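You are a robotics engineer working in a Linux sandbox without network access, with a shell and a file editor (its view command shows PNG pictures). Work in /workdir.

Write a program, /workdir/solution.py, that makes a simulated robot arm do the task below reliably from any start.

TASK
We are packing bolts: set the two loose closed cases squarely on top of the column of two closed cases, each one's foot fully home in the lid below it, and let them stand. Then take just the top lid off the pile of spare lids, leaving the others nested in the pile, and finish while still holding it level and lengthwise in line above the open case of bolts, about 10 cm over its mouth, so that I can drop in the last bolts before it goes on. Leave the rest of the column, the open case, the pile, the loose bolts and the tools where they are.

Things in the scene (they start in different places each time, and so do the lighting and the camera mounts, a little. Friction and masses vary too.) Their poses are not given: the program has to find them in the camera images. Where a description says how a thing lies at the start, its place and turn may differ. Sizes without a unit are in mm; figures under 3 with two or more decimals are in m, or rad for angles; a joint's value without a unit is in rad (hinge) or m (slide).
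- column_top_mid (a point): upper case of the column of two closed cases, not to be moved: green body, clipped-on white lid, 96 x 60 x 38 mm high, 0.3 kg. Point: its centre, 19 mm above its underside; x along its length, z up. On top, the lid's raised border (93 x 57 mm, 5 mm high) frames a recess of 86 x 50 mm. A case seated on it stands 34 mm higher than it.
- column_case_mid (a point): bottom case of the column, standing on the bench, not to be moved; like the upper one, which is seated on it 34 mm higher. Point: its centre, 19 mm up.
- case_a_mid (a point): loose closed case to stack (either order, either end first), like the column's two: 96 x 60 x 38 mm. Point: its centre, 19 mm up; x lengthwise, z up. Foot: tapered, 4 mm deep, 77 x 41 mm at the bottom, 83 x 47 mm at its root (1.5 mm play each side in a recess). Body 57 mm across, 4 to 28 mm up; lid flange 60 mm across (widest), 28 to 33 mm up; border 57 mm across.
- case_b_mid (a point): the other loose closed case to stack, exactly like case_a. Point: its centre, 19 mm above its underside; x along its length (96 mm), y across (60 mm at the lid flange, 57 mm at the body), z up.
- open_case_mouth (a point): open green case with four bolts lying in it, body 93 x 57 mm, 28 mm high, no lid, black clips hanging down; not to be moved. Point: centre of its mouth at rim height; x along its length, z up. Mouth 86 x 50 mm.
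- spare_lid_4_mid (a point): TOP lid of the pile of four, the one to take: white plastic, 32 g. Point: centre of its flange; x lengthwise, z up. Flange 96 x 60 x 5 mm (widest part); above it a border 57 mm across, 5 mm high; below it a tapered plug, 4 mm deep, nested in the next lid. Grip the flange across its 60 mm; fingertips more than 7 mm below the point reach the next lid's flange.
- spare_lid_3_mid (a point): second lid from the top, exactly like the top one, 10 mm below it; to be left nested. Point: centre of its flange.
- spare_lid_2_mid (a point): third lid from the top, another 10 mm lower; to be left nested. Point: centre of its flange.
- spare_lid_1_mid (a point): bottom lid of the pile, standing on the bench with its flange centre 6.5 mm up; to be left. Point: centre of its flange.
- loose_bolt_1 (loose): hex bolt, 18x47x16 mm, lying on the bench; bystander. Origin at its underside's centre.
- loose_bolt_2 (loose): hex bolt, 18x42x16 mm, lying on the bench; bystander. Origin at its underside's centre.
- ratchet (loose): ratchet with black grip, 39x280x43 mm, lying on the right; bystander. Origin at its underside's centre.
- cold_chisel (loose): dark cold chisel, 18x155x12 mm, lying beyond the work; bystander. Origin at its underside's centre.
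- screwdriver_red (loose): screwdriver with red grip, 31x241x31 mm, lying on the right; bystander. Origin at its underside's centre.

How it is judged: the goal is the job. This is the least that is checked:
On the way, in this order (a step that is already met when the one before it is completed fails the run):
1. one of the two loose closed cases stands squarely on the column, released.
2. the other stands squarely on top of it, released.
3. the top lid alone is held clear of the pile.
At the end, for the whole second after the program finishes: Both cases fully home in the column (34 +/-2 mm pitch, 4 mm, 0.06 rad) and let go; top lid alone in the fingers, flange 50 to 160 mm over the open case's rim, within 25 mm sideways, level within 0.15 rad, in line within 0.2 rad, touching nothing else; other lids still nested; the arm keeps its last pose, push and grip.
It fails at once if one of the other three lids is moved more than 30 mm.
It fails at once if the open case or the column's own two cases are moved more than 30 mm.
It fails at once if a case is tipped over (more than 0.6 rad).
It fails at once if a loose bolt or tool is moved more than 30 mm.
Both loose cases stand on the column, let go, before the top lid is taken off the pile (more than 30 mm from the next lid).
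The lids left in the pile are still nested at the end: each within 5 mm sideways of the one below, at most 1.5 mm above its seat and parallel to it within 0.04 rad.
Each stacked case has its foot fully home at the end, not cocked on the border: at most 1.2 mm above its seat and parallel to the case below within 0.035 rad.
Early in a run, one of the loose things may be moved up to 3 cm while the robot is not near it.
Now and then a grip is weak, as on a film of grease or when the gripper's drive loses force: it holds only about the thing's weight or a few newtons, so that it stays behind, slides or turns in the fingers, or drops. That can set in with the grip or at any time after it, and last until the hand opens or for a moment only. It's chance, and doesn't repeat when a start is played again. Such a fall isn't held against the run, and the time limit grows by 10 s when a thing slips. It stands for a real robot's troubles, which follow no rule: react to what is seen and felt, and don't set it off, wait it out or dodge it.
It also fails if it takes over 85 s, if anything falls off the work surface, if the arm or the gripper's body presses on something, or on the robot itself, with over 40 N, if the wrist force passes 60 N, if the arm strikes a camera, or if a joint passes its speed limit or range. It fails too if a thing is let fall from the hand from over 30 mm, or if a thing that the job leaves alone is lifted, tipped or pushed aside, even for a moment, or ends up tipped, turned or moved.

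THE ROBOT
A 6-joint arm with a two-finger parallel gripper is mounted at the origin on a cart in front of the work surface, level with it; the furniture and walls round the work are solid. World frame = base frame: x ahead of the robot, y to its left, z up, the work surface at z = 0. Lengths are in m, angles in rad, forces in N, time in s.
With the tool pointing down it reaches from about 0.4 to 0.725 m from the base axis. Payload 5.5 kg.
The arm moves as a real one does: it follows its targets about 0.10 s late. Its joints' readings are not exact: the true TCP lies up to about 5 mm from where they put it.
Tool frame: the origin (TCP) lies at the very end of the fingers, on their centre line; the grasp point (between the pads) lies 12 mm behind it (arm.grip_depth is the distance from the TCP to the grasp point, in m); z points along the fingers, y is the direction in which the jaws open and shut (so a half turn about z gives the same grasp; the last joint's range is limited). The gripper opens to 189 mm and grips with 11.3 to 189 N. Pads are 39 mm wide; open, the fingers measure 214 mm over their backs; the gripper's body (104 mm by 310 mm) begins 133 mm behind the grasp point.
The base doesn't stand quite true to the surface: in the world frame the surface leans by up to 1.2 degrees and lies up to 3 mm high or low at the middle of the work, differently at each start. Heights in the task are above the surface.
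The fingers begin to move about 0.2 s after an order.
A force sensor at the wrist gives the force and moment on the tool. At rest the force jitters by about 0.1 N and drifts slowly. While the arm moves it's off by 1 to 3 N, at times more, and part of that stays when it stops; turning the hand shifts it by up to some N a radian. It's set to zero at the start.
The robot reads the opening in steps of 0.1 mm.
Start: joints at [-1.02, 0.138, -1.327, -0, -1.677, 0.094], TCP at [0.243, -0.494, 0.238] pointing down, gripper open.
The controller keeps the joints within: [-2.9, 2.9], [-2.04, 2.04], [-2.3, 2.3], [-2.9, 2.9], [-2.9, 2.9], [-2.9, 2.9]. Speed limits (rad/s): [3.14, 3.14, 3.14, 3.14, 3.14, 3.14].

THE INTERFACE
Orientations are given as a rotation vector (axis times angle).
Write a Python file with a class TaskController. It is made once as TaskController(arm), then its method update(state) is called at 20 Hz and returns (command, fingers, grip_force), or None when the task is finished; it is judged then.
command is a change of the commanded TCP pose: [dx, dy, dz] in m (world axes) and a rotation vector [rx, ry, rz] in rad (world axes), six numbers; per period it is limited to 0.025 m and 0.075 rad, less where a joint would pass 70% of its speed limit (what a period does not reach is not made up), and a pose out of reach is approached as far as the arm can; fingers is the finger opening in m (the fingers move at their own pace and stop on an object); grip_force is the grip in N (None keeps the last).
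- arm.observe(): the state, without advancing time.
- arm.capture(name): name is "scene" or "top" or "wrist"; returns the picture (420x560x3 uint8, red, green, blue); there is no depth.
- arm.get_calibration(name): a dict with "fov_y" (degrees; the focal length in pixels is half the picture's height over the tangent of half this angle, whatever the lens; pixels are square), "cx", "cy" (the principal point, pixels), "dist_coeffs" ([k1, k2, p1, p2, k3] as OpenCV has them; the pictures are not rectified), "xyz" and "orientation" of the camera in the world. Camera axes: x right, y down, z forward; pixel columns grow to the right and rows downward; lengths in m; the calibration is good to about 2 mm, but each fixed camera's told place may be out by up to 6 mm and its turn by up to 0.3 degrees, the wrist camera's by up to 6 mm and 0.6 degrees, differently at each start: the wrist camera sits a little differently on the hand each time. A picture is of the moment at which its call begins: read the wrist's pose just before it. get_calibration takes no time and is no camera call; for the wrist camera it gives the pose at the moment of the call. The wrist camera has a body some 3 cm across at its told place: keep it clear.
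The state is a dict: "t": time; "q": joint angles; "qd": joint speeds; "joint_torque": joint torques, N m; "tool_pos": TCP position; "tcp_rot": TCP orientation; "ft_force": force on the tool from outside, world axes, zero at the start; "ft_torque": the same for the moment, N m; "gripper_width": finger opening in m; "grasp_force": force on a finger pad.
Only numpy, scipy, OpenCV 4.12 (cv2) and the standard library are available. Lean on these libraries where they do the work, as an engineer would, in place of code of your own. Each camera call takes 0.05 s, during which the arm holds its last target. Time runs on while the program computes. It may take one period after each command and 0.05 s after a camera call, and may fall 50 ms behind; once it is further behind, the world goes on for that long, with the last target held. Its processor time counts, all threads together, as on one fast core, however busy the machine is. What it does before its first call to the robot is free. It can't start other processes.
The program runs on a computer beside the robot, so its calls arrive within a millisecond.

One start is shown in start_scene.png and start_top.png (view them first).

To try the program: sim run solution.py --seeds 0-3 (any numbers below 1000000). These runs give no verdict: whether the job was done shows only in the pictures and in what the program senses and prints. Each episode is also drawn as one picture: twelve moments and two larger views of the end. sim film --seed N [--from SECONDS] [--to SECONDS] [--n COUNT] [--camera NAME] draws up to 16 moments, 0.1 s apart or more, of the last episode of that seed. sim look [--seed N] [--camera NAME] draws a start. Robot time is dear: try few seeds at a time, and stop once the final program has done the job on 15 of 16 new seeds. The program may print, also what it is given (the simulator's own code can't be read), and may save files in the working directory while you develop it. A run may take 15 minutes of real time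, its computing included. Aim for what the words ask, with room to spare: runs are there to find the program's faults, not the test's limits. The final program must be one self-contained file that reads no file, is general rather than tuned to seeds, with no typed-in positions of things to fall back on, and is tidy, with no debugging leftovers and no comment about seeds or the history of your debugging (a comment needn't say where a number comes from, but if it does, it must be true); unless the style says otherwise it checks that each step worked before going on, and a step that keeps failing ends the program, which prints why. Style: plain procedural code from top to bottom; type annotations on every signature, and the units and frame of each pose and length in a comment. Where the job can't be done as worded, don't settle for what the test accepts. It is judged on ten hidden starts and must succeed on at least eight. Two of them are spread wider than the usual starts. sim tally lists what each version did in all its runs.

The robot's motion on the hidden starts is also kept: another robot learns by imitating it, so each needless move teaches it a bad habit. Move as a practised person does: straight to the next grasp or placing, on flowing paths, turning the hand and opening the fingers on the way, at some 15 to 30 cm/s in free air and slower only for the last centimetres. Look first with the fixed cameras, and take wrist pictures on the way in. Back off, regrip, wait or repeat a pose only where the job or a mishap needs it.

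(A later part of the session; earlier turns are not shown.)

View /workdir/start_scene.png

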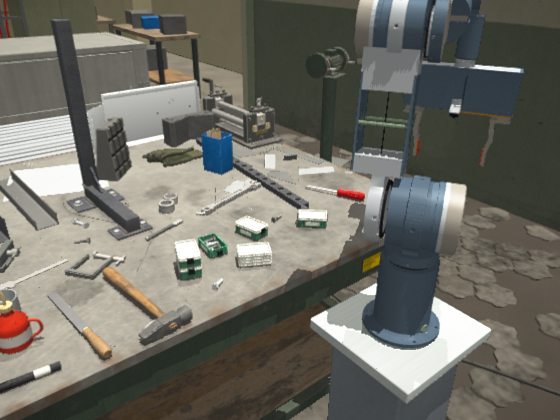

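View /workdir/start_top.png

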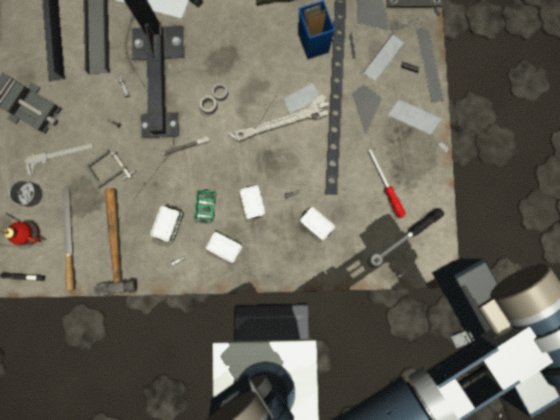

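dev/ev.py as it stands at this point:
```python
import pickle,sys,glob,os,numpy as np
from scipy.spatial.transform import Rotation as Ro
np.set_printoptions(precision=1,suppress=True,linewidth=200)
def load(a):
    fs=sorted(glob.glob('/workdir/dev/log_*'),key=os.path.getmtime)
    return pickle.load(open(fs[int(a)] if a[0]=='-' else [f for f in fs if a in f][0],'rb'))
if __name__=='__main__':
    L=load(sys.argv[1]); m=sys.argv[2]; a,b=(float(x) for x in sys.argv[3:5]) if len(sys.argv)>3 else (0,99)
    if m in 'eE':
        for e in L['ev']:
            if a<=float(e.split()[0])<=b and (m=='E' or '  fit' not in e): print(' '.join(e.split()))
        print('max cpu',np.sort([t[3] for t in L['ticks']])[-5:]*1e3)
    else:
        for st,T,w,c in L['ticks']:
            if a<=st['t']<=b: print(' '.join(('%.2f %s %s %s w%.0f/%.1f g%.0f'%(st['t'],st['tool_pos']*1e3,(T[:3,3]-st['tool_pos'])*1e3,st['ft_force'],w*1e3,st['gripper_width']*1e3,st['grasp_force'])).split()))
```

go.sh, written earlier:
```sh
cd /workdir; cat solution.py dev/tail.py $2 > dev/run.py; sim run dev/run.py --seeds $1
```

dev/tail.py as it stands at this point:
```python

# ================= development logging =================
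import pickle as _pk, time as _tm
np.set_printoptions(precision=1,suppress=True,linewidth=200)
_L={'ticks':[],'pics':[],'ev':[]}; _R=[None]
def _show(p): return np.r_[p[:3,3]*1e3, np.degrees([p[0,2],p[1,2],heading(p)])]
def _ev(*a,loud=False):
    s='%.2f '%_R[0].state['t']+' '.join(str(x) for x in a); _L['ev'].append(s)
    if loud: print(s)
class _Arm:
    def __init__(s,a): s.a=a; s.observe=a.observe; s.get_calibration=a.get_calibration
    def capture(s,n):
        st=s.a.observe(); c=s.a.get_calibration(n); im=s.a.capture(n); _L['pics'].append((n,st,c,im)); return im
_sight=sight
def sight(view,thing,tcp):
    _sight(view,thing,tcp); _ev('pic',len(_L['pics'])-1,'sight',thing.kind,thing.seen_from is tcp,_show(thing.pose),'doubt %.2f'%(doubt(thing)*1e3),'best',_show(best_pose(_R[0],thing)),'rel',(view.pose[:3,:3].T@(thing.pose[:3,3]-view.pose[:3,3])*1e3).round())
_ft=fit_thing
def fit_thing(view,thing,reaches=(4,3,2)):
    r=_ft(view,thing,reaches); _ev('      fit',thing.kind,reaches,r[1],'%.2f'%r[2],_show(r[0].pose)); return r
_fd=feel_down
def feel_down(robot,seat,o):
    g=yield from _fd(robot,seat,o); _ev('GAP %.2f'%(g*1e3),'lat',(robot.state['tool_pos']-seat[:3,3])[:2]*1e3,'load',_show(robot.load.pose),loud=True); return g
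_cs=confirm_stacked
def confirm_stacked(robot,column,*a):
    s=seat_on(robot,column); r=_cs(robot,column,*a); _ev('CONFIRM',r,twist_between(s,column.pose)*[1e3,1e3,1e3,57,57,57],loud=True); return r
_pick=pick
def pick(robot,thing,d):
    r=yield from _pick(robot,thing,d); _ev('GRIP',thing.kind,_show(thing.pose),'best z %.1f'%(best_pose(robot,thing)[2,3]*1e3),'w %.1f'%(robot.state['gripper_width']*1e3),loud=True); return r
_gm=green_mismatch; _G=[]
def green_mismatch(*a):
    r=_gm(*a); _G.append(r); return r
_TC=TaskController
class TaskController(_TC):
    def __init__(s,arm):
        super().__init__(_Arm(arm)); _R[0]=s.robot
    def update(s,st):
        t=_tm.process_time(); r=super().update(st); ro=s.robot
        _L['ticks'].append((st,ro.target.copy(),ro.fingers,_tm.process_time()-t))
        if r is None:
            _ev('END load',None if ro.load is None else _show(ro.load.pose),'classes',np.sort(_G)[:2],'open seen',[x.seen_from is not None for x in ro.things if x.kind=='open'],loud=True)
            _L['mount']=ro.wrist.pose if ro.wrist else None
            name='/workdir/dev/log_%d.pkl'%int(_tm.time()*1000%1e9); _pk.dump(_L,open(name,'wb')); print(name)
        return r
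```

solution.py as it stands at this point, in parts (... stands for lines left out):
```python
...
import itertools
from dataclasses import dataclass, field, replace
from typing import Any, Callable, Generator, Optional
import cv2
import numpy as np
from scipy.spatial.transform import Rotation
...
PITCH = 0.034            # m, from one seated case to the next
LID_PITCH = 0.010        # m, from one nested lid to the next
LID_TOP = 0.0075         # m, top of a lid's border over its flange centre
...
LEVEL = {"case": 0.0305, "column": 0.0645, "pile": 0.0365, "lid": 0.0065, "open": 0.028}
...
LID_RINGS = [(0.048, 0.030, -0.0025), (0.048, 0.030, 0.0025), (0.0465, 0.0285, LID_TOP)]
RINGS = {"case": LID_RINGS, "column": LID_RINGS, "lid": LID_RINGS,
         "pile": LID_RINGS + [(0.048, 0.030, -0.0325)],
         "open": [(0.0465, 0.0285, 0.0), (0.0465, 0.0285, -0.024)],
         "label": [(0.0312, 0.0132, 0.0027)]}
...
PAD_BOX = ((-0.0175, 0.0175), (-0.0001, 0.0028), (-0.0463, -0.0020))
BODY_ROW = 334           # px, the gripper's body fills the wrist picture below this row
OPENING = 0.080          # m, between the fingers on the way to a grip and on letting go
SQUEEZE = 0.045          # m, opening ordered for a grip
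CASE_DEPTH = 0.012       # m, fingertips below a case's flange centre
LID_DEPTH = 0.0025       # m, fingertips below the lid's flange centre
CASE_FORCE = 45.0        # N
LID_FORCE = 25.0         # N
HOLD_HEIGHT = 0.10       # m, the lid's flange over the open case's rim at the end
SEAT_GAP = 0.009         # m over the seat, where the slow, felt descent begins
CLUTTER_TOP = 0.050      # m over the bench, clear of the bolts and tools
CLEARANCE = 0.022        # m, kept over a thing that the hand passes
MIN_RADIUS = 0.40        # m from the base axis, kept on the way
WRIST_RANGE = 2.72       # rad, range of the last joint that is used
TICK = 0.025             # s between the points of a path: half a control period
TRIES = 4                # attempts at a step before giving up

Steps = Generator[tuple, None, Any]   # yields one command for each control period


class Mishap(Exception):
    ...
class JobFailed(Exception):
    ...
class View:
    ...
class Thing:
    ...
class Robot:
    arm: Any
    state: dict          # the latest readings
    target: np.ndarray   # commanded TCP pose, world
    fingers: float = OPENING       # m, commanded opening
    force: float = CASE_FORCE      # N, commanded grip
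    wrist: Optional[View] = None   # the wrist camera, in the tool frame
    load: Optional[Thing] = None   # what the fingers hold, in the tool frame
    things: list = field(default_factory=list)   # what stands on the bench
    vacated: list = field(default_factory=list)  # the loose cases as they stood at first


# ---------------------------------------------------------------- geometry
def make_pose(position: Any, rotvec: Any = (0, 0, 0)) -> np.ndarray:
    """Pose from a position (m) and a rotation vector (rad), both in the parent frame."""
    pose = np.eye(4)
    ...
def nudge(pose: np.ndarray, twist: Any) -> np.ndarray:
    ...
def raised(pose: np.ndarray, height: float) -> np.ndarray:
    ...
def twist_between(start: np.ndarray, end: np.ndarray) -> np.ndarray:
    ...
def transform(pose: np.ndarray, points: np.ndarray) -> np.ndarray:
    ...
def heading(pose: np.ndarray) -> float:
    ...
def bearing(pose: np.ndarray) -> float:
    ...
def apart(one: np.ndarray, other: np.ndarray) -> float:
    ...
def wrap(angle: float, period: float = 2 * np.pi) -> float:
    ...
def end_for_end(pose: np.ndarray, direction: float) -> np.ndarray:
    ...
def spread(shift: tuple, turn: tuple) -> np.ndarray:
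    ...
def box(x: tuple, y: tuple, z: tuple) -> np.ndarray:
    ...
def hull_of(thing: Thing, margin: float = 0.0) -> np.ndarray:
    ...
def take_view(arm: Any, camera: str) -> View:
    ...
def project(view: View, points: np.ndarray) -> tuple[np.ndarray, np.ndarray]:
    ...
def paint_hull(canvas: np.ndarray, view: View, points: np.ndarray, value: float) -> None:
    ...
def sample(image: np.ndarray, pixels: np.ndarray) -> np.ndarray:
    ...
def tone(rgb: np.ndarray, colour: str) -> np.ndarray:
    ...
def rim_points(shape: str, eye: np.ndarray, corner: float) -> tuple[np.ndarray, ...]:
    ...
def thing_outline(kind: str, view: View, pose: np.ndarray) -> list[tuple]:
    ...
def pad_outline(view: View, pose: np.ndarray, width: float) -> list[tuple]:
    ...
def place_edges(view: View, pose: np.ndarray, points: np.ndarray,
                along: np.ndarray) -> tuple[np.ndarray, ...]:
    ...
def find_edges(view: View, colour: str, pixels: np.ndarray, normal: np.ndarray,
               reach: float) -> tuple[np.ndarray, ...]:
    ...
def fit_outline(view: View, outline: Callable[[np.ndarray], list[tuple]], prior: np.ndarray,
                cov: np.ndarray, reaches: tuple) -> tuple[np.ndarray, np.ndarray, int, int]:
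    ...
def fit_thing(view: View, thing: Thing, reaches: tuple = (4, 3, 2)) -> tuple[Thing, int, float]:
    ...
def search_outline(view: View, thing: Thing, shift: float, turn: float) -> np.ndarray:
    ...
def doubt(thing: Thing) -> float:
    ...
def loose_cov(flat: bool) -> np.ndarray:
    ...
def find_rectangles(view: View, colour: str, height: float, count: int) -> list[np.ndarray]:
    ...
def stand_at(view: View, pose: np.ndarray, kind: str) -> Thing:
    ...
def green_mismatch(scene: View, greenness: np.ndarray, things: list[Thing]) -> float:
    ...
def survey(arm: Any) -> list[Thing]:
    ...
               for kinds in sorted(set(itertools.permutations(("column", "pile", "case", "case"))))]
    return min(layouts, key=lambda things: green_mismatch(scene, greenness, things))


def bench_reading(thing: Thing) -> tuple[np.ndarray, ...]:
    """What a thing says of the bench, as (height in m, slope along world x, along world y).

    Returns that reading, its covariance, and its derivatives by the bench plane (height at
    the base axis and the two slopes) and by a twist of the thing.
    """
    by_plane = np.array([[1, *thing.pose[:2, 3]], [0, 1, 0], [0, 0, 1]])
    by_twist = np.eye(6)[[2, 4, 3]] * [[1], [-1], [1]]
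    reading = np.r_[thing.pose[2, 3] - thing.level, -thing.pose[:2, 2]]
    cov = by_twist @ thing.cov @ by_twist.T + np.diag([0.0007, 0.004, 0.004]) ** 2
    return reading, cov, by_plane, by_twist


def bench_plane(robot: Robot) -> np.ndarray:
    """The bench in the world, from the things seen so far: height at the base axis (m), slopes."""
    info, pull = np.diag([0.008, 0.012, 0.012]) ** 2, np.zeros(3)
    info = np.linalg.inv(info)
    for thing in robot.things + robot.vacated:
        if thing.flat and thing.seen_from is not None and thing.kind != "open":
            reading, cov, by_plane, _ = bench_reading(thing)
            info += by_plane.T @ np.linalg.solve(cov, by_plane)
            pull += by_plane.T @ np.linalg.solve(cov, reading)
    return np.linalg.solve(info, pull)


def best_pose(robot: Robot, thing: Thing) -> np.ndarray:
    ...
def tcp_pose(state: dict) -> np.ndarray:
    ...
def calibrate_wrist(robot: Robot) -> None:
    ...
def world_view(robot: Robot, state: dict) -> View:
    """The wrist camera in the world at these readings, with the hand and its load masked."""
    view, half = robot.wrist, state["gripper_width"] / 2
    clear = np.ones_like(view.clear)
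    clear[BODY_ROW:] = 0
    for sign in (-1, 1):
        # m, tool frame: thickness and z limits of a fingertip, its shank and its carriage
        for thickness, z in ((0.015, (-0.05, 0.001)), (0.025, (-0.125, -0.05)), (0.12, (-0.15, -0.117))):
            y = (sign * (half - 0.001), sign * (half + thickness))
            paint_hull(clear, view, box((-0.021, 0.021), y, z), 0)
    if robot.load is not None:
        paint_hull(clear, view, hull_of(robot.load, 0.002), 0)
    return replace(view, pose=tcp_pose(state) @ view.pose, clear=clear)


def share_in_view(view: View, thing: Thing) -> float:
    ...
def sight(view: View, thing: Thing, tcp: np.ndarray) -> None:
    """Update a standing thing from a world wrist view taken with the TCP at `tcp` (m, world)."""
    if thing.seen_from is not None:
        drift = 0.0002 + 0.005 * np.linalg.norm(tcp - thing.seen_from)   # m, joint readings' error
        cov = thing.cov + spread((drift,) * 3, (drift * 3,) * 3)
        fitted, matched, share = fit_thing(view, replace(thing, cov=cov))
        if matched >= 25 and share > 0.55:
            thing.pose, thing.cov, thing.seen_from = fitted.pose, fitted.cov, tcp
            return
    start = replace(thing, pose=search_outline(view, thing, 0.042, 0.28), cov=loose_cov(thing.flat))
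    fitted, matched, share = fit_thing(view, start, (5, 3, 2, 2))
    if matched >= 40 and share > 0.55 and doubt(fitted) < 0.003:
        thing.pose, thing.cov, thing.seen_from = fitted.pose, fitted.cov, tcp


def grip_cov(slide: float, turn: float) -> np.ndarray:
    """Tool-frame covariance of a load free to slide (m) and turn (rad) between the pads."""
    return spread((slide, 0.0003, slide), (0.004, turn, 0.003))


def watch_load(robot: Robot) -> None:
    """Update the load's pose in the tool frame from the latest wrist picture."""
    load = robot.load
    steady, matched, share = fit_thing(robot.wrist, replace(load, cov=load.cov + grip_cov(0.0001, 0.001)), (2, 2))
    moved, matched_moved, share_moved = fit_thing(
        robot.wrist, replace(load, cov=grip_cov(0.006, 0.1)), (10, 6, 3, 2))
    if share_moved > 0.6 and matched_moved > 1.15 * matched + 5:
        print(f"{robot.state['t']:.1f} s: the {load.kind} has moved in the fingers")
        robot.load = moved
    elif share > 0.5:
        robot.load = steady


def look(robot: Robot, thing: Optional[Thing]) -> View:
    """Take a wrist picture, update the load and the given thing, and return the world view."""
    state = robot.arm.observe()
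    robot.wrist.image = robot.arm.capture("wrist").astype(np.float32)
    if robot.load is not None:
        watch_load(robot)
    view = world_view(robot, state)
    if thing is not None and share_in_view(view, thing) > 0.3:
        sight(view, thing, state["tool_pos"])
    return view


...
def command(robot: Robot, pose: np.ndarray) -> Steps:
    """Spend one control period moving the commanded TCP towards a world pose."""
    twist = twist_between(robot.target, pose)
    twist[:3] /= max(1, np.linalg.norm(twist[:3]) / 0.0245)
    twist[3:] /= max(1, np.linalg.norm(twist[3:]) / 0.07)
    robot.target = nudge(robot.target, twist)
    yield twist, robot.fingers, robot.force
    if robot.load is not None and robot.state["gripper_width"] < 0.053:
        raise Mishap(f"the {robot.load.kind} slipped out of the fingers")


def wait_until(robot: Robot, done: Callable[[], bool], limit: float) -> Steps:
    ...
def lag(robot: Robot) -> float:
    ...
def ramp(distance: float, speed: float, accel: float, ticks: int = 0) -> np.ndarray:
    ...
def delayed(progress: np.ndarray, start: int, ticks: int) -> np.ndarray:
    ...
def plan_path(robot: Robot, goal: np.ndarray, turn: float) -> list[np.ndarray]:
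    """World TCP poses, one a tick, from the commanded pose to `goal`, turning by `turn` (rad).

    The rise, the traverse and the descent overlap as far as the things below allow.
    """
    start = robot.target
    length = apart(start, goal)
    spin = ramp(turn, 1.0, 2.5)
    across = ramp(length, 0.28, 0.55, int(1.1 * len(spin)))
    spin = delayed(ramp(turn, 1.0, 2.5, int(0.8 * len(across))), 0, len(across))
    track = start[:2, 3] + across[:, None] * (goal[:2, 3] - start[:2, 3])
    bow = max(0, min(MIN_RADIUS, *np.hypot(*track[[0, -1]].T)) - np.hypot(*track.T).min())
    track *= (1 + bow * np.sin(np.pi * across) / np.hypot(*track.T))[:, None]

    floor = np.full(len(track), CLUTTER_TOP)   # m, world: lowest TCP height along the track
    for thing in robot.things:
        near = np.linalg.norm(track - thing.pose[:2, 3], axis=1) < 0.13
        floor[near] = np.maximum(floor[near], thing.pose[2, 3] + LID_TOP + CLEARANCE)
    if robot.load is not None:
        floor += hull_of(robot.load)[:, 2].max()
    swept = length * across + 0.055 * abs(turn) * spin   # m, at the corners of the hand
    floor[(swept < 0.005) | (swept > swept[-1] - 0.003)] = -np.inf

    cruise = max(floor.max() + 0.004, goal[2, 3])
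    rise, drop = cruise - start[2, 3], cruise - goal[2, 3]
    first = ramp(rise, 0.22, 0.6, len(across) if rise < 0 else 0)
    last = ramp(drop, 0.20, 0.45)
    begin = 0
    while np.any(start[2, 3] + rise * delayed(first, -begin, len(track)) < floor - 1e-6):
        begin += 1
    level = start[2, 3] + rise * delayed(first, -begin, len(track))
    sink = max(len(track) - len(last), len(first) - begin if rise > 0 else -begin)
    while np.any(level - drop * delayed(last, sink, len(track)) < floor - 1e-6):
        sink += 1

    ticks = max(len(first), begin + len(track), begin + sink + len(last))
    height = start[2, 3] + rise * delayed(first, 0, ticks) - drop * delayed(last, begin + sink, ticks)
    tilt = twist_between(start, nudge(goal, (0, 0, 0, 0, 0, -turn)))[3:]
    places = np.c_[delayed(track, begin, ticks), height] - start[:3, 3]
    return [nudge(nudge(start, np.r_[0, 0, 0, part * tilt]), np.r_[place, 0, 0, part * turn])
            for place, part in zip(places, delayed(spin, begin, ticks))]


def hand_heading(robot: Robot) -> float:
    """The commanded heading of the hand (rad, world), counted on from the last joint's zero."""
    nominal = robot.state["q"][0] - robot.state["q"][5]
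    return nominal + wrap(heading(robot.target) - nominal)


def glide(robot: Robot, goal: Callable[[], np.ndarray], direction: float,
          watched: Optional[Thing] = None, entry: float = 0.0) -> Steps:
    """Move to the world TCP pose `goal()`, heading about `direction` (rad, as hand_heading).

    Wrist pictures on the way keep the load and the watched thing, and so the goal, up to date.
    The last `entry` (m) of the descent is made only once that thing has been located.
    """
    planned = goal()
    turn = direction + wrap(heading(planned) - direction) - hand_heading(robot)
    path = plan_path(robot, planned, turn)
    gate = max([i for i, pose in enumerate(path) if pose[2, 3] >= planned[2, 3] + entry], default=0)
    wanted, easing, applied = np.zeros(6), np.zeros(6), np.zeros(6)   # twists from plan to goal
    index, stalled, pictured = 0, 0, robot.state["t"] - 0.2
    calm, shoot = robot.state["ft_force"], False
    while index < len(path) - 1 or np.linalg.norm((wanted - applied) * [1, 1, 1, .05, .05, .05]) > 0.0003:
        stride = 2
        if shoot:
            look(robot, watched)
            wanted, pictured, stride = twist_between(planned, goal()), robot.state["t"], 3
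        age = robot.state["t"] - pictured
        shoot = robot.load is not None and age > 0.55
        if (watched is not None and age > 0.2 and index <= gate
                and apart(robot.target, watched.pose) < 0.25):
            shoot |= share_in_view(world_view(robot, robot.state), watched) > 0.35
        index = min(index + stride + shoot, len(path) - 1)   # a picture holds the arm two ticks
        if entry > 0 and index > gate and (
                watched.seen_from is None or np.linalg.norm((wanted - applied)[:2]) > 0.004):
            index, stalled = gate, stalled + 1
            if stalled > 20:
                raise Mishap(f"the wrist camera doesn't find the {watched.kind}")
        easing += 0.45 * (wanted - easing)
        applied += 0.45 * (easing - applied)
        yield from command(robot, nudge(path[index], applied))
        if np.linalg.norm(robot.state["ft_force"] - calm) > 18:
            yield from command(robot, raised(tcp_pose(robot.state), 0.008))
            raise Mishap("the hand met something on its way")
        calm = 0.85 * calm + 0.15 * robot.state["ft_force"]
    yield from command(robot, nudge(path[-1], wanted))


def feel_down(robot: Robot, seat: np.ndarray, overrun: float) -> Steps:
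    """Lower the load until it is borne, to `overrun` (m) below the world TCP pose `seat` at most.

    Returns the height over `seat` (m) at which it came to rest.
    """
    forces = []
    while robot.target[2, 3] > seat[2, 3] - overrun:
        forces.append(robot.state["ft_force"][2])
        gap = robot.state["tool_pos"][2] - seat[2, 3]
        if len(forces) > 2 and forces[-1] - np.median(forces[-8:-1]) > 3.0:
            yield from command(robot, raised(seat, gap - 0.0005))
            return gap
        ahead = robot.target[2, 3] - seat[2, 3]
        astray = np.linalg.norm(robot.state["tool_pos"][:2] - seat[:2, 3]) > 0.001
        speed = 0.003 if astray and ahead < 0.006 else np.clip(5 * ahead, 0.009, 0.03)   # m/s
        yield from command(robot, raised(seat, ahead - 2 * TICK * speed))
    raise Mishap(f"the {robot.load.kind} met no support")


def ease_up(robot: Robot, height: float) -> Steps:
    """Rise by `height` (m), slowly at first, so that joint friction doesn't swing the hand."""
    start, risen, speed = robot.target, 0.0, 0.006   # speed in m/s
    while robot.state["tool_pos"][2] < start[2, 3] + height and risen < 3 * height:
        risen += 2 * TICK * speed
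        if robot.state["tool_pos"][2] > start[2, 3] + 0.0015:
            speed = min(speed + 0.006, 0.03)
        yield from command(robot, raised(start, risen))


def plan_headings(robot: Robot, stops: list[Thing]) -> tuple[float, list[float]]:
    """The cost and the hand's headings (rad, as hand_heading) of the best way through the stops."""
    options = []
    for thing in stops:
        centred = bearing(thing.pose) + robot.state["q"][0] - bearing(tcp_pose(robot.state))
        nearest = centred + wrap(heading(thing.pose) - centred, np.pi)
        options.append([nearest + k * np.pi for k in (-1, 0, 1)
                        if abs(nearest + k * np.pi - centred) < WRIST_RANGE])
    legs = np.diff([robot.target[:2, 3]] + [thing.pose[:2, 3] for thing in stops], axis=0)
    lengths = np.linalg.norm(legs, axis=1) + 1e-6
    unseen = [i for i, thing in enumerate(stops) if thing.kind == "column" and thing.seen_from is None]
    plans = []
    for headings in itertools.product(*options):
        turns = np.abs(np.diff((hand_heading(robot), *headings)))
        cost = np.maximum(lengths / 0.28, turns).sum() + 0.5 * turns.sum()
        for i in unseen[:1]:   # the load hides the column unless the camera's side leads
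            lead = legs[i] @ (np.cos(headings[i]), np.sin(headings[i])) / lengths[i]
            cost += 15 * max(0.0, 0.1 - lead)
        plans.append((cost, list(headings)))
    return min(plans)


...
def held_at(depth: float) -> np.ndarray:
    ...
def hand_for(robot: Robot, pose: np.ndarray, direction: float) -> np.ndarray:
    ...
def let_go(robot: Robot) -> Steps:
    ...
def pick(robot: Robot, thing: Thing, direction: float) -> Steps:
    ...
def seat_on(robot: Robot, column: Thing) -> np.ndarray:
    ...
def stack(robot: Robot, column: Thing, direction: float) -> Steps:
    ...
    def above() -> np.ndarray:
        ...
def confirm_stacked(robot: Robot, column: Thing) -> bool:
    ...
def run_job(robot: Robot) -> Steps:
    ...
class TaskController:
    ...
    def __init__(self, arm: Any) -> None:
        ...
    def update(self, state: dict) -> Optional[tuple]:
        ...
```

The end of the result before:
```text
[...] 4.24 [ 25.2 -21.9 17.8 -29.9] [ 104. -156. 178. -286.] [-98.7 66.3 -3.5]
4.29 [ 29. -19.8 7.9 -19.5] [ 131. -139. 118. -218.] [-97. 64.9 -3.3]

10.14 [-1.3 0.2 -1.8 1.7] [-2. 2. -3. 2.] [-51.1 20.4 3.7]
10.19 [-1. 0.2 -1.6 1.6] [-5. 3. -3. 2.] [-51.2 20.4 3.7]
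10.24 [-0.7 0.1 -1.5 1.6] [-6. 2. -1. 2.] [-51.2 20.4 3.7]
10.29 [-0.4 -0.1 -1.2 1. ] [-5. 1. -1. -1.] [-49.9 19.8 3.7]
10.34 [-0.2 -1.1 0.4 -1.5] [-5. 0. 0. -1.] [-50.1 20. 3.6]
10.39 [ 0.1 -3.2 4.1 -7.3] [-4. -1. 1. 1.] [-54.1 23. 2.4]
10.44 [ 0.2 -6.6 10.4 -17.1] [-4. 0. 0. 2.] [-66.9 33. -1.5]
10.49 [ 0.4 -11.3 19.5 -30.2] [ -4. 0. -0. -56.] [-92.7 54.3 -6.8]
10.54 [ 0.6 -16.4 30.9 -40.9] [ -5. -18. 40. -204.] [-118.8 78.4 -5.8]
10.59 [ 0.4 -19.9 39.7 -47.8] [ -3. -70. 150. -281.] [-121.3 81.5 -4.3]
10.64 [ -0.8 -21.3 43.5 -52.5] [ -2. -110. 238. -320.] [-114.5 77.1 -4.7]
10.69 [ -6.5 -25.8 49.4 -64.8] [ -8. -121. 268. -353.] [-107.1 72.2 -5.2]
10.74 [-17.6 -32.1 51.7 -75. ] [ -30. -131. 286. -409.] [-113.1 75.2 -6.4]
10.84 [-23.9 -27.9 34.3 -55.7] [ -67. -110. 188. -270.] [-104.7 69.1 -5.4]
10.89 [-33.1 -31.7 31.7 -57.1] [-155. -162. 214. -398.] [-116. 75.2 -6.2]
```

```bash
cd /workdir; sim tally; cat > dev/edit1.py <<'E'
s=open('solution.py').read()
def rep(a,b):
    global s
    assert s.count(a)==1,a
    s=s.replace(a,b)
rep('''TICK = 0.025 ''','''SWING = 0.0045           # m that joint friction swings the TCP inward as a rise begins
WRIST_LENGTH = 0.48      # m from the TCP up to the wrist joint, about which it swings
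TICK = 0.025 ''')
rep('''    things: list = field''','''    insecure: bool = False         # the grip was felt to weaken or the load seen to move
    things: list = field''')
rep('''    vacated: list = field(default_factory=list)  # the loose cases as they stood at first''',
'''    vacated: list = field(default_factory=list)  # what was picked up, as it stood before''')
rep('''by the bench plane (height at
    the base axis and the two slopes) and by a twist of the thing.''','''by the bench plane (see
    bench_plane) and by a twist of the thing.''')
rep('''np.array([[1, *thing.pose[:2, 3]], [0, 1, 0], [0, 0, 1]])''','''np.array([[1, thing.pose[0, 3] - 0.55, thing.pose[1, 3]], [0, 1, 0], [0, 0, 1]])''')
rep('''    """The bench in the world, from the things seen so far: height at the base axis (m), slopes."""
    info, pull = np.diag([0.008, 0.012, 0.012]) ** 2, np.zeros(3)
    info = np.linalg.inv(info)
''','''    """The bench in the world, from the things seen: its height (m) 0.55 m ahead, and its slopes."""
    info, pull = np.diag(1 / np.array([0.004, 0.012, 0.012]) ** 2), np.zeros(3)
''')
rep('''    if matched >= 40 and share > 0.55 and doubt''','''    if matched >= (20 if thing.kind == "open" else 40) and share > 0.55 and doubt''')
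a=s.index('def watch_load'); b=s.index('def look(')
s=s[:a]+'''def watch_load(robot: Robot) -> None:
    """Update the load's pose in the tool frame from the latest wrist picture."""
    load = robot.load
    steady, matched, share = fit_thing(
        robot.wrist, replace(load, cov=load.cov + grip_cov(0.0001, 0.001)), (2, 2))
    for slide in (0.0, 0.010, 0.018):   # m towards the fingertips
        start = replace(load, pose=raised(load.pose, slide), cov=grip_cov(0.006, 0.1))
        moved, matched_moved, share_moved = fit_thing(robot.wrist, start, (10, 6, 3, 2))
        if share_moved > 0.65 and matched_moved > 1.15 * matched + 5:
            robot.load, robot.insecure = moved, True
            return
        if share > 0.6:
            robot.load = steady
            return


'''+s[b:]
rep('''    if robot.load is not None and robot.state["gripper_width"] < 0.053:
        raise Mishap(f"the {robot.load.kind} slipped out of the fingers")
''','''    if robot.load is not None:
        robot.insecure |= robot.state["grasp_force"] < 0.5 * robot.force
        if robot.state["gripper_width"] < 0.053:
            kind, robot.load = robot.load.kind, None
            raise Mishap(f"the {kind} slipped out of the fingers")
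''')
rep('''    return [nudge(nudge(start, np.r_[0, 0, 0, part * tilt]), np.r_[place, 0, 0, part * turn])
            for place, part in zip(places, delayed(spin, begin, ticks))]
''','''    # When a descent turns into a rise the wrist joint breaks free before the shoulder and the
    # elbow do. Holding it back for the first centimetres keeps the lift straight.
    risen = np.maximum.accumulate(places[:, 2]) * (rise > 0.05)
    holds = np.interp(risen, (0, 0.013, 0.025, 0.05), (0, SWING, SWING, 0))
    cos, sin = np.cos(bearing(start)), np.sin(bearing(start))
    outward = np.array([cos, sin, 0, sin / WRIST_LENGTH, -cos / WRIST_LENGTH, 0])
    return [nudge(nudge(start, np.r_[0, 0, 0, part * tilt] + hold * outward),
                  np.r_[place, 0, 0, part * turn])
            for place, part, hold in zip(places, delayed(spin, begin, ticks), holds)]
''')
rep('''    index, stalled, pictured = 0, 0, robot.state["t"] - 0.2
''','''    index, stalled, pictured = 0, 0, robot.state["t"] - 0.15
''')
rep('''        age = robot.state["t"] - pictured
        shoot = robot.load is not None and age > 0.55
        if (watched is not None and age > 0.2 and index <= gate
                and apart(robot.target, watched.pose) < 0.25):
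''','''        if robot.load is not None and robot.insecure and over_its_place(robot):
            raise Mishap(f"the grip on the {robot.load.kind} is weak")
        age = robot.state["t"] - pictured
        shoot = robot.load is not None and age > (0.17 if robot.insecure else 0.52)
        if (watched is not None and age > (0.27 if entry > 0 else 0.22) and index <= gate
                and apart(robot.target, watched.pose) < 0.22):
''')
rep('''def glide(robot''','''def over_its_place(robot: Robot) -> bool:
    """Whether the load is still straight over the place it was taken from."""
    return apart(tcp_pose(robot.state) @ robot.load.pose, robot.vacated[-1].pose) < 0.008


def glide(robot''')
rep('''    Returns the height over `seat` (m) at which it came to rest.''','''    Returns the height over `seat` (m) at which it stopped.''')
rep('''    raise Mishap(f"the {robot.load.kind} met no support")
''','''    return -overrun
''')
a=s.index('def ease_up'); b=s.index('def plan_headings')
s=s[:a]+s[b:]
a=s.index('def pick(')
s=s[:a]+'''def pick(robot: Robot, stops: list[Thing]) -> Steps:
    """Go to the first of the stops, a case or a lid, and grip it by its flange."""
    thing, direction = stops[0], plan_headings(robot, stops)[1][0]
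    kind = "case" if thing.kind == "case" else "lid"
    depth, robot.force = (CASE_DEPTH, CASE_FORCE) if kind == "case" else (LID_DEPTH, LID_FORCE)

    def grip_pose() -> np.ndarray:
        return end_for_end(best_pose(robot, thing), direction) @ np.linalg.inv(held_at(depth))

    yield from glide(robot, grip_pose, direction, thing, depth + LID_TOP + 0.010)
    yield from wait_until(robot, lambda: lag(robot) < (0.007 if kind == "case" else 0.0025), 0.6)
    robot.fingers = SQUEEZE
    gripped = yield from wait_until(robot, lambda: robot.state["grasp_force"] > 0.7 * robot.force, 0.7)
    if not gripped or not 0.055 < robot.state["gripper_width"] < 0.063:
        raise Mishap(f"the fingers didn't close firmly on the {kind}'s flange")
    x, _, z = (np.linalg.inv(tcp_pose(robot.state)) @ best_pose(robot, thing))[:3, 3]   # m, tool
    if -z > depth + 0.003:
        raise Mishap(f"the fingers reach too far down the {kind}")
    pose = nudge(held_at(-z), (x, 0, 0, 0, 0, 0))
    robot.load = Thing(kind, pose, grip_cov(0.001, 0.01 if thing.flat else 0.03), LEVEL[kind])
    robot.insecure = False
    robot.things.remove(thing)
    robot.vacated.append(thing)


def find_again(robot: Robot, old: Thing, kind: str) -> Optional[Thing]:
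    """Search a wrist picture for a case or lid: where it stood, on the bench, on other things."""
    view = look(robot, None)
    guesses = [(old.kind, old.level, lambda: [search_outline(view, old, 0.042, 0.28)])]
    for base in [0.0] + [thing.level + 0.0035 * (thing.kind != "open") for thing in robot.things]:
        level = base + LEVEL[kind]   # m over the bench
        guesses.append((kind, level, lambda z=level: find_rectangles(view, "white", z, 4)))
    for shape, level, candidates in guesses:
        for pose in candidates():
            rough = Thing(shape, pose, loose_cov(False), level, flat=False)
            rough.pose = search_outline(view, rough, 0.008, 0.14)
            found, matched, share = fit_thing(view, rough, (8, 5, 3, 2, 2))
            known = any(apart(found.pose, thing.pose) < 0.03
                        and found.pose[2, 3] < thing.pose[2, 3] + 0.005 * (thing.kind != "open")
                        or apart(found.pose, thing.pose) < 0.03 and thing.seen_from is None
                        and thing.kind in ("case", "pile") and abs(found.level - thing.level) < 0.008
                        for thing in robot.things)
            if (matched >= 60 and share > 0.65 and doubt(found) < 0.002 and not known
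                    and -0.008 < found.pose[2, 3] - pose[2, 3] < 0.02):
                return replace(found, seen_from=robot.state["tool_pos"])
    return None


def recover(robot: Robot, thing: Thing, mishap: Mishap) -> Steps:
    """After a mishap with a case or lid: put it back if just lifted, and find it if not held.

    Returns the thing as it now stands, or unchanged if it is still in the hand.
    """
    print(f"{robot.state['t']:.1f} s: {mishap}")
    where = tcp_pose(robot.state)
    if robot.load is not None:
        if not (robot.insecure and over_its_place(robot)):
            return thing
        try:
            robot.target = raised(robot.target, 0.0)
            yield from command(robot, make_pose((0, 0, 0.004)) @ where)
            yield from wait_until(robot, lambda: lag(robot) < 0.003, 0.4)
            look(robot, None)
            back = hand_for(robot, best_pose(robot, thing), heading(where))
            if robot.state["tool_pos"][2] > back[2, 3] + 0.003:
                yield from feel_down(robot, back, 0.001)
        except Mishap as second:
            print(f"{robot.state['t']:.1f} s: {second}")
    yield from let_go(robot)
    kind = "case" if thing.kind == "case" else "lid"
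    robot.things = [other for other in robot.things if other is not thing]
    for height in (None, 0.17, 0.24):   # m, world: from here, then with the camera over the spot
        if height is not None:
            over = make_pose((*where[:2, 3], height), (0, 0, heading(where))) @ held_at(0.0)
            over = over @ make_pose((-0.07, 0, 0))
            yield from glide(robot, lambda: over, hand_heading(robot))
        yield from wait_until(robot, lambda: lag(robot) < 0.003, 0.4)
        found = find_again(robot, thing, kind)
        if found is not None:
            robot.things.append(found)
            return found
    raise JobFailed(f"the {kind} can't be found standing upright anywhere near")


def seat_on(robot: Robot, column: Thing) -> np.ndarray:
    """World pose of a case seated on the column."""
    return best_pose(robot, column) @ make_pose((0, 0, PITCH))


def seat_load(robot: Robot, stops: list[Thing]) -> Steps:
    """Carry the held case to the column, the first of the stops, and lower it into its seat."""
    column, direction = stops[0], plan_headings(robot, stops)[1][0]

    def above() -> np.ndarray:
        return raised(hand_for(robot, seat_on(robot, column), direction), SEAT_GAP)

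    for _ in range(TRIES):
        yield from glide(robot, above, direction, column)
        if column.seen_from is not None and doubt(column) < 0.001:
            gap = yield from feel_down(robot, raised(above(), -SEAT_GAP), 0.006)
            if robot.insecure or abs(gap) > 0.002:   # a slide in the fingers changes the reckoning
                look(robot, None)
                gap = robot.state["tool_pos"][2] - above()[2, 3] + SEAT_GAP
            if abs(gap) < 0.003:
                return
            print(f"{robot.state['t']:.1f} s: the case stopped {1000 * gap:.1f} mm over its seat")
            column.seen_from = None
        back = raised(above() @ make_pose((-0.11, 0, 0)), 0.02)   # the column comes into view
        yield from glide(robot, lambda: back, direction, column)
    raise JobFailed("the case doesn't go home in the column")


def confirm_stacked(robot: Robot, column: Thing) -> bool:
    """Look for a case sitting home on the column; if there is one, it becomes the column's top."""
    seat = seat_on(robot, column)
    top = Thing("column", seat, spread((0.004,) * 3, (0.025, 0.025, 0.05)), column.level + PITCH)
    top, matched, share = fit_thing(look(robot, None), top, (6, 4, 2, 2))
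    error = twist_between(seat, top.pose)
    if (matched < 40 or share < 0.5 or np.linalg.norm(error[:2]) > 0.004 or abs(error[2]) > 0.0022
            or np.linalg.norm(error[3:5]) > 0.04 or abs(error[5]) > 0.07):
        return False
    column.pose, column.cov, column.level = top.pose, top.cov, top.level
    column.seen_from = robot.state["tool_pos"]
    return True


def stack_case(robot: Robot, case: Thing, stops: list[Thing]) -> Steps:
    """Set a loose case home on the column, which is the first of the stops still to come."""
    column = stops[0]
    for _ in range(TRIES):
        try:
            if robot.load is None:
                yield from pick(robot, [case] + stops)
            yield from seat_load(robot, stops)
            yield from let_go(robot)
            if confirm_stacked(robot, column):
                return
            raise Mishap("the case isn't seen to sit home")
        except Mishap as mishap:
            case = yield from recover(robot, case, mishap)
        if robot.load is None and apart(case.pose, column.pose) < 0.005 and confirm_stacked(robot, column):
            robot.things.remove(case)
            return
    raise JobFailed(f"a case isn't on the column after {TRIES} tries")


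def hold_lid(robot: Robot, open_case: Thing) -> Steps:
    """Bring the held lid level over the open case and see that it stays put in the fingers."""
    direction = plan_headings(robot, [open_case])[1][0]

    def over() -> np.ndarray:
        return hand_for(robot, raised(best_pose(robot, open_case), HOLD_HEIGHT), direction)

    for _ in range(TRIES):
        yield from glide(robot, over, direction, open_case)
        yield from wait_until(robot, lambda: lag(robot) < 0.003, 0.6)
        if robot.insecure:
            yield from wait_until(robot, lambda: False, 0.6)
        look(robot, open_case)
        yield from command(robot, robot.target)
        error = twist_between(robot.target, over())
        if np.linalg.norm(error[:2]) < 0.008 and abs(error[2]) < 0.0015 and np.linalg.norm(error[3:]) < 0.05:
            return
    raise JobFailed("the lid keeps moving in the fingers")


def present_lid(robot: Robot, pile: Thing, open_case: Thing) -> Steps:
    """Take the top lid off the pile and hold it over the open case."""
    lid = pile
    for _ in range(TRIES):
        try:
            if robot.load is None:
                yield from pick(robot, [lid, open_case])
                if not any(thing.kind == "pile" for thing in robot.things):
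                    robot.things.append(replace(lid, pose=raised(best_pose(robot, lid), -LID_PITCH),
                                                level=lid.level - LID_PITCH, flat=False))
            yield from hold_lid(robot, open_case)
            return
        except Mishap as mishap:
            lid = yield from recover(robot, lid, mishap)
    raise JobFailed(f"the lid isn't held over the open case after {TRIES} tries")


def run_job(robot: Robot) -> Steps:
    """The whole job: look, stack the two cases, present the lid."""
    for attempt in range(1, TRIES + 1):
        try:
            robot.things = survey(robot.arm)
            calibrate_wrist(robot)
            break
        except Mishap as mishap:
            if attempt == TRIES:
                raise JobFailed(str(mishap)) from mishap
    column, pile, open_case = (next(thing for thing in robot.things if thing.kind == kind)
                               for kind in ("column", "pile", "open"))
    cases = [thing for thing in robot.things if thing.kind == "case"]
    stops = min(([one, column, other, column, pile, open_case] for one, other in (cases, cases[::-1])),
                key=lambda order: plan_headings(robot, order)[0])
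    yield from stack_case(robot, stops[0], stops[1:])
    yield from stack_case(robot, stops[2], stops[3:])
    yield from present_lid(robot, pile, open_case)
    print(f"{robot.state['t']:.1f} s: both cases are stacked and the lid is held over the open case")


'''+s[s.index('class TaskController'):]
s=s.replace('''            robot.target = raised(robot.target, 0.0)
            yield from command(robot, make_pose((0, 0, 0.004)) @ where)
''','''            yield from command(robot, raised(where, 0.004))
''')
open('solution.py','w').write(s)
t=open('dev/tail.py').read()
t=t.replace('''def pick(robot,thing,d):
    r=yield from _pick(robot,thing,d);''','''def pick(robot,stops):
    thing=stops[0]; r=yield from _pick(robot,stops);''')
t=t.replace("_gm=green","""_wl=watch_load
def watch_load(robot):
    b=robot.insecure; p=robot.load.pose; _wl(robot)
    if robot.insecure: _ev('INSECURE',_show(robot.load.pose),'g %.0f'%robot.state['grasp_force'],loud=True)
_gm=green""")
open('dev/tail.py','w').write(t)
E
python3 dev/edit1.py
cat > dev/lift.py <<'E'
import sys; sys.path.insert(0,'/workdir/dev'); from ev import *
for a in sys.argv[1:]:
    L=load(a); tk=L['ticks']
    for e in L['ev']:
        if 'GRIP' in e:
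            t=float(e.split()[0]); k=[x[0] for x in tk if x[0]['t']>=t-0.01][:25]; p0=k[0]['tool_pos']; r=p0[:2]/np.hypot(*p0[:2]); d=np.array([x['tool_pos']-p0 for x in k])*1e3
            n=np.argmax(d[:,2]>14)+1
            print(a,e.split()[2],'r %.2f'%np.hypot(*p0[:2]),' '.join('%.1f/%.1f'%(x[:2]@r,x[2]) for x in d[3:n]),'tang %.1f'%np.abs(d[:n,:2]@[-r[1],r[0]]).max())
E
bash dev/go.sh 1-4; python3 dev/lift.py -1 -2 -3 -4; sim tally
```

```text
version 1, dev/probe.py: 2 runs, on seeds 0-1; peak wrist force 0 N, highest fall 0 mm, largest shift of a thing to be left alone 0 mm
version 2, dev/probe2.py: 1 runs, on seeds 0; peak wrist force 16 N, highest fall 0 mm, largest shift of a thing to be left alone 0 mm
version 3, dev/run.py: 2 runs, on seeds 0-1; peak wrist force 14 N, highest fall 0 mm, largest shift of a thing to be left alone 1 mm
The program as it stands hasn't run.
seed 1: ran (18.54 s, 0.14 s of it while the program computed)
  peaks (forces smoothed over 0.04 s; joint_speed as a share of its limit): {'wrist_N': 12.13, 'joint_speed': 0.41}
  printed:
    4.29 GRIP case [407.8 242.4  28.3   0.3   0.6  76. ] best z 28.3 w 59.6
    7.39 GAP 0.73 lat [ 0.4 -0.4] load [ -0.2  -0.2 -11.1  -0.4   0.1   0.1]
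    7.69 CONFIRM True [ 0.3 -1.1  1.3 -1.1  0.3 -0. ]
    10.29 GRIP case [563.9 153.8  25.1  -0.    0.6 108.9] best z 25.4 w 59.6
    12.99 GAP 0.70 lat [ 0.3 -0.4] load [ -0.3  -0.2 -10.9  -0.1  -0.1   0. ]
    13.29 CONFIRM True [ 0.2 -1.7  1.  -0.6 -0.1 -0. ]
    15.84 GRIP pile [681.  -29.   28.4   0.1  -0.1 145.6] best z 29.5 w 59.7
    17.2 s: both cases are stacked and the lid is held over the open case
    17.24 END load [-0.8 -0.1 -1.5 -0.2 -0.   0. ] classes [203.9 321.1] open seen [False]
    /workdir/dev/log_224285686.pkl
seed 2: ran (26.42 s, 0.12 s of it while the program computed)
  peaks (forces smoothed over 0.04 s; joint_speed as a share of its limit): {'wrist_N': 10.47, 'joint_speed': 0.52}
  printed:
    4.33 GRIP case [663.  205.3  29.    0.5   1.1 146.2] best z 28.7 w 59.6
    7.92 GAP -2.96 lat [ 0.1 -0.2] load [ -0.3  -0.2 -11.7   0.8   0.6  -0.1]
    7.9 s: the case stopped -3.2 mm over its seat
    11.22 GAP -0.95 lat [ 0.1 -0.2] load [ -0.4  -0.2 -11.4   1.1   1.2  -0.1]
    11.53 CONFIRM True [-0.   0.5 -1.2  0.7  0.  -0. ]
    14.03 GRIP case [630.6 -44.5  26.2   0.6   0.6 158.3] best z 26.3 w 59.6
    16.88 GAP -1.45 lat [ 0.2 -0.3] load [ -1.   -0.2 -10.8   0.3   0.1  -0. ]
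    17.18 CONFIRM True [ 0.3 -0.5 -1.2  0.3  0.4  0.1]
    19.93 GRIP pile [ 415.3 -249.    30.7    0.3   -0.9  163.1] best z 31.2 w 59.6
    20.1 s: the grip on the lid is weak
    20.52 INSECURE [-1.5 -0.   2.4 -0.9  0.   0.1] g 3
    21.77 GRIP pile [ 413.4 -249.4   30.2    0.3    0.1  162.9] best z 30.2 w 59.7
    25.1 s: both cases are stacked and the lid is held over the open case
    25.12 END load [-1.6 -0.3  0.4 -0.6 -0.6 -0.7] classes [239.2 339.1] open seen [True]
    /workdir/dev/log_224320351.pkl
seed 3: ran (24.04 s, 0.14 s of it while the program computed)
  peaks (forces smoothed over 0.04 s; joint_speed as a share of its limit): {'wrist_N': 17.94, 'joint_speed': 0.43}
  printed:
    2.69 GRIP case [ 522.9 -336.9   22.4    0.5    1.2  145.3] best z 22.3 w 59.6
    5.54 INSECURE [ 0.1 -0.4 -8.3 -0.4  0.3 -0.2] g 45
    5.79 INSECURE [ 0.1 -0.4 -8.2 -0.4  0.3 -0.2] g 45
    6.19 GAP 7.28 lat [-0.2  0.1] load [ 0.1 -0.4 -8.2 -0.4  0.3 -0.2]
    6.19 INSECURE [ 0.1 -0.4 -8.2 -0.5  0.4 -0.2] g 45
    6.2 s: the case stopped 7.0 mm over its seat
    6.34 INSECURE [ 0.2 -0.4 -8.2 -0.5  0.5 -0.2] g 45
    6.5 s: the hand met something on its way
    6.64 INSECURE [ 0.1 -0.4 -8.2 -0.5  0.7 -0.2] g 45
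    6.99 INSECURE [ 0.1 -0.4 -8.1 -0.4  0.8 -0.3] g 45
    7.24 INSECURE [ 0.1 -0.4 -8.  -0.4  1.1 -0.3] g 45
    7.49 INSECURE [ 0.1 -0.4 -7.9 -0.4  1.3 -0.2] g 45
    7.74 INSECURE [ 0.1 -0.4 -7.9 -0.3  1.6 -0.3] g 45
    8.09 INSECURE [ 0.  -0.4 -7.8 -0.3  1.9 -0.2] g 45
    8.34 INSECURE [ 0.  -0.4 -7.7 -0.3  2.3 -0.3] g 45
    8.59 INSECURE [-0.  -0.4 -7.6 -0.2  2.7 -0.3] g 45
    8.84 INSECURE [-0.1 -0.4 -7.6 -0.2  3.1 -0.3] g 45
    9.59 GAP 6.55 lat [ 0.6 -0.8] load [-0.1 -0.4 -7.6 -0.2  3.1 -0.3]
    9.59 INSECURE [-0.1 -0.3 -7.5 -0.2  3.5 -0.3] g 45
    9.6 s: the case stopped 6.4 mm over its seat
    9.74 INSECURE [-0.1 -0.4 -7.5 -0.3  3.8 -0.3] g 45
    9.99 INSECURE [-0.1 -0.3 -7.5 -0.3  4.1 -0.3] g 45
    10.24 INSECURE [-0.2 -0.3 -7.5 -0.2  4.7 -0.3] g 45
    10.49 INSECURE [-0.2 -0.3 -7.4 -0.2  5.2 -0.4] g 45
    10.84 INSECURE [-0.2 -0.3 -7.4 -0.2  5.5 -0.3] g 45
    11.09 INSECURE [-0.2 -0.4 -7.4 -0.1  6.  -0.3] g 45
    11.34 INSECURE [-0.2 -0.3 -7.5 -0.1  6.3 -0.3] g 45
    11.59 INSECURE [-0.2 -0.3 -7.5 -0.1  6.7 -0.2] g 45
    12.69 GAP 1.62 lat [ 0.1 -0.5] load [-0.2 -0.3 -7.5 -0.1  6.7 -0.2]
    12.69 INSECURE [-0.2 -0.3 -7.5 -0.2  6.8 -0.2] g 45
    13.04 CONFIRM True [ 0.2 -0.   1.1 -0.3 -1.  -0.2]
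    15.44 GRIP case [461.  293.7  24.2  -0.1  -0.4  22.8] best z 24.9 w 59.6
    18.14 GAP -0.11 lat [ 0.1 -0.2] load [ -0.5  -0.2 -10.8  -0.1  -0.2  -0.4]
    18.44 CONFIRM True [ 0.1 -0.2  0.4 -0.4 -0.3  0. ]
    21.29 GRIP pile [555.4  48.3  33.1  -0.4  -0.1  71.1] best z 31.7 w 59.7
    22.7 s: both cases are stacked and the lid is held over the open case
    22.74 END load [-0.7 -0.1 -0.9 -0.8 -0.1  0.1] classes [372.2 505.5] open seen [True]
    /workdir/dev/log_224302874.pkl
seed 4: ran (20.69 s, 0.14 s of it while the program computed)
  peaks (forces smoothed over 0.04 s; joint_speed as a share of its limit): {'wrist_N': 15.7, 'joint_speed': 0.38}
  printed:
    3.34 GRIP case [538.8 -90.1  28.8   0.3  -0.1 113.1] best z 28.8 w 59.6
    8.54 GAP 0.43 lat [ 0.2 -0.1] load [ -0.   -0.2 -11.3   0.1  -0.4  -0.1]
    8.84 CONFIRM True [ 0.8 -0.1  0.5 -0.3  0.6 -0. ]
    11.24 GRIP case [662.1  64.9  26.5   0.4   0.3  62.1] best z 26.7 w 59.6
    13.94 GAP -0.19 lat [ 0.7 -0.6] load [ -0.1  -0.2 -11.    0.1  -0.1   0. ]
    14.24 CONFIRM True [ 0.8 -0.4  0.  -0.1  0.3  0. ]
    16.64 GRIP pile [576.8 196.4  31.1   0.5  -0.4  24.2] best z 32.1 w 59.7
    19.4 s: both cases are stacked and the lid is held over the open case
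    19.39 END load [ 0.  -0.1 -2.5 -0.2 -0.  -0.1] classes [128.6 249.4] open seen [True]
    /workdir/dev/log_224292839.pkl
seed 1 drawn, picture: /workdir/pics/film_9_1.png
seed 2 drawn, picture: /workdir/pics/film_9_2.png
seed 3 drawn, picture: /workdir/pics/film_9_3.png
seed 4 drawn, picture: /workdir/pics/film_9_4.png
4 run
-1 case r 0.69 0.0/0.0 0.0/0.0 -1.0/0.4 -2.0/4.4 -1.7/12.7 -1.9/23.3 tang 0.2
-1 case r 0.63 0.0/-0.0 0.0/0.0 -1.1/0.4 -2.1/4.5 -1.7/12.7 -1.6/23.1 tang 0.2
-1 pile r 0.48  tang 0.0
-1 pile r 0.48 0.0/0.0 -0.1/0.0 -1.4/1.3 -1.7/6.4 -1.1/14.8 tang 0.6
-2 case r 0.62 -0.0/-0.0 -0.0/-0.0 -1.0/0.6 -2.2/4.5 -1.8/12.4 -1.4/22.5 tang 0.2
-2 case r 0.55 0.0/0.0 0.0/0.0 -1.2/1.0 -2.3/5.3 -1.9/13.4 -1.6/23.5 tang 0.2
-2 pile r 0.56 0.0/0.0 -1.4/0.4 -1.3/4.8 1.0/13.7 4.4/25.2 tang 2.2
-3 case r 0.55 -0.0/-0.0 -0.0/-0.0 -1.4/1.1 -2.2/5.8 -1.8/14.3 tang 0.2
-3 case r 0.67 0.0/0.0 -0.0/0.0 -0.7/0.2 -1.9/3.7 -1.8/11.5 -1.7/21.8 tang 0.1
-3 pile r 0.61 0.0/-0.0 0.0/0.0 -1.1/0.6 -1.7/4.9 -1.1/13.0 -0.8/23.2 tang 0.1
-4 case r 0.47 0.0/0.0 -0.1/0.0 -1.4/1.2 -2.1/5.7 -1.4/13.7 -1.2/23.4 tang 0.6
-4 case r 0.58 0.0/-0.0 -0.0/-0.0 -1.1/0.7 -2.2/4.8 -1.7/12.8 -1.4/22.8 tang 0.5
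-4 pile r 0.68 0.0/0.0 0.0/0.0 -1.0/0.5 -2.4/4.7 -3.8/13.1 -6.9/23.6 tang 2.3
version 1, dev/probe.py: 2 runs, on seeds 0-1; peak wrist force 0 N, highest fall 0 mm, largest shift of a thing to be left alone 0 mm
version 2, dev/probe2.py: 1 runs, on seeds 0; peak wrist force 16 N, highest fall 0 mm, largest shift of a thing to be left alone 0 mm
version 3, dev/run.py: 2 runs, on seeds 0-1; peak wrist force 14 N, highest fall 0 mm, largest shift of a thing to be left alone 1 mm
version 4, dev/run.py: 4 runs, on seeds 1-4; peak wrist force 18 N, highest fall 0 mm, largest shift of a thing to be left alone 2 mm
The program as it stands hasn't run.
```

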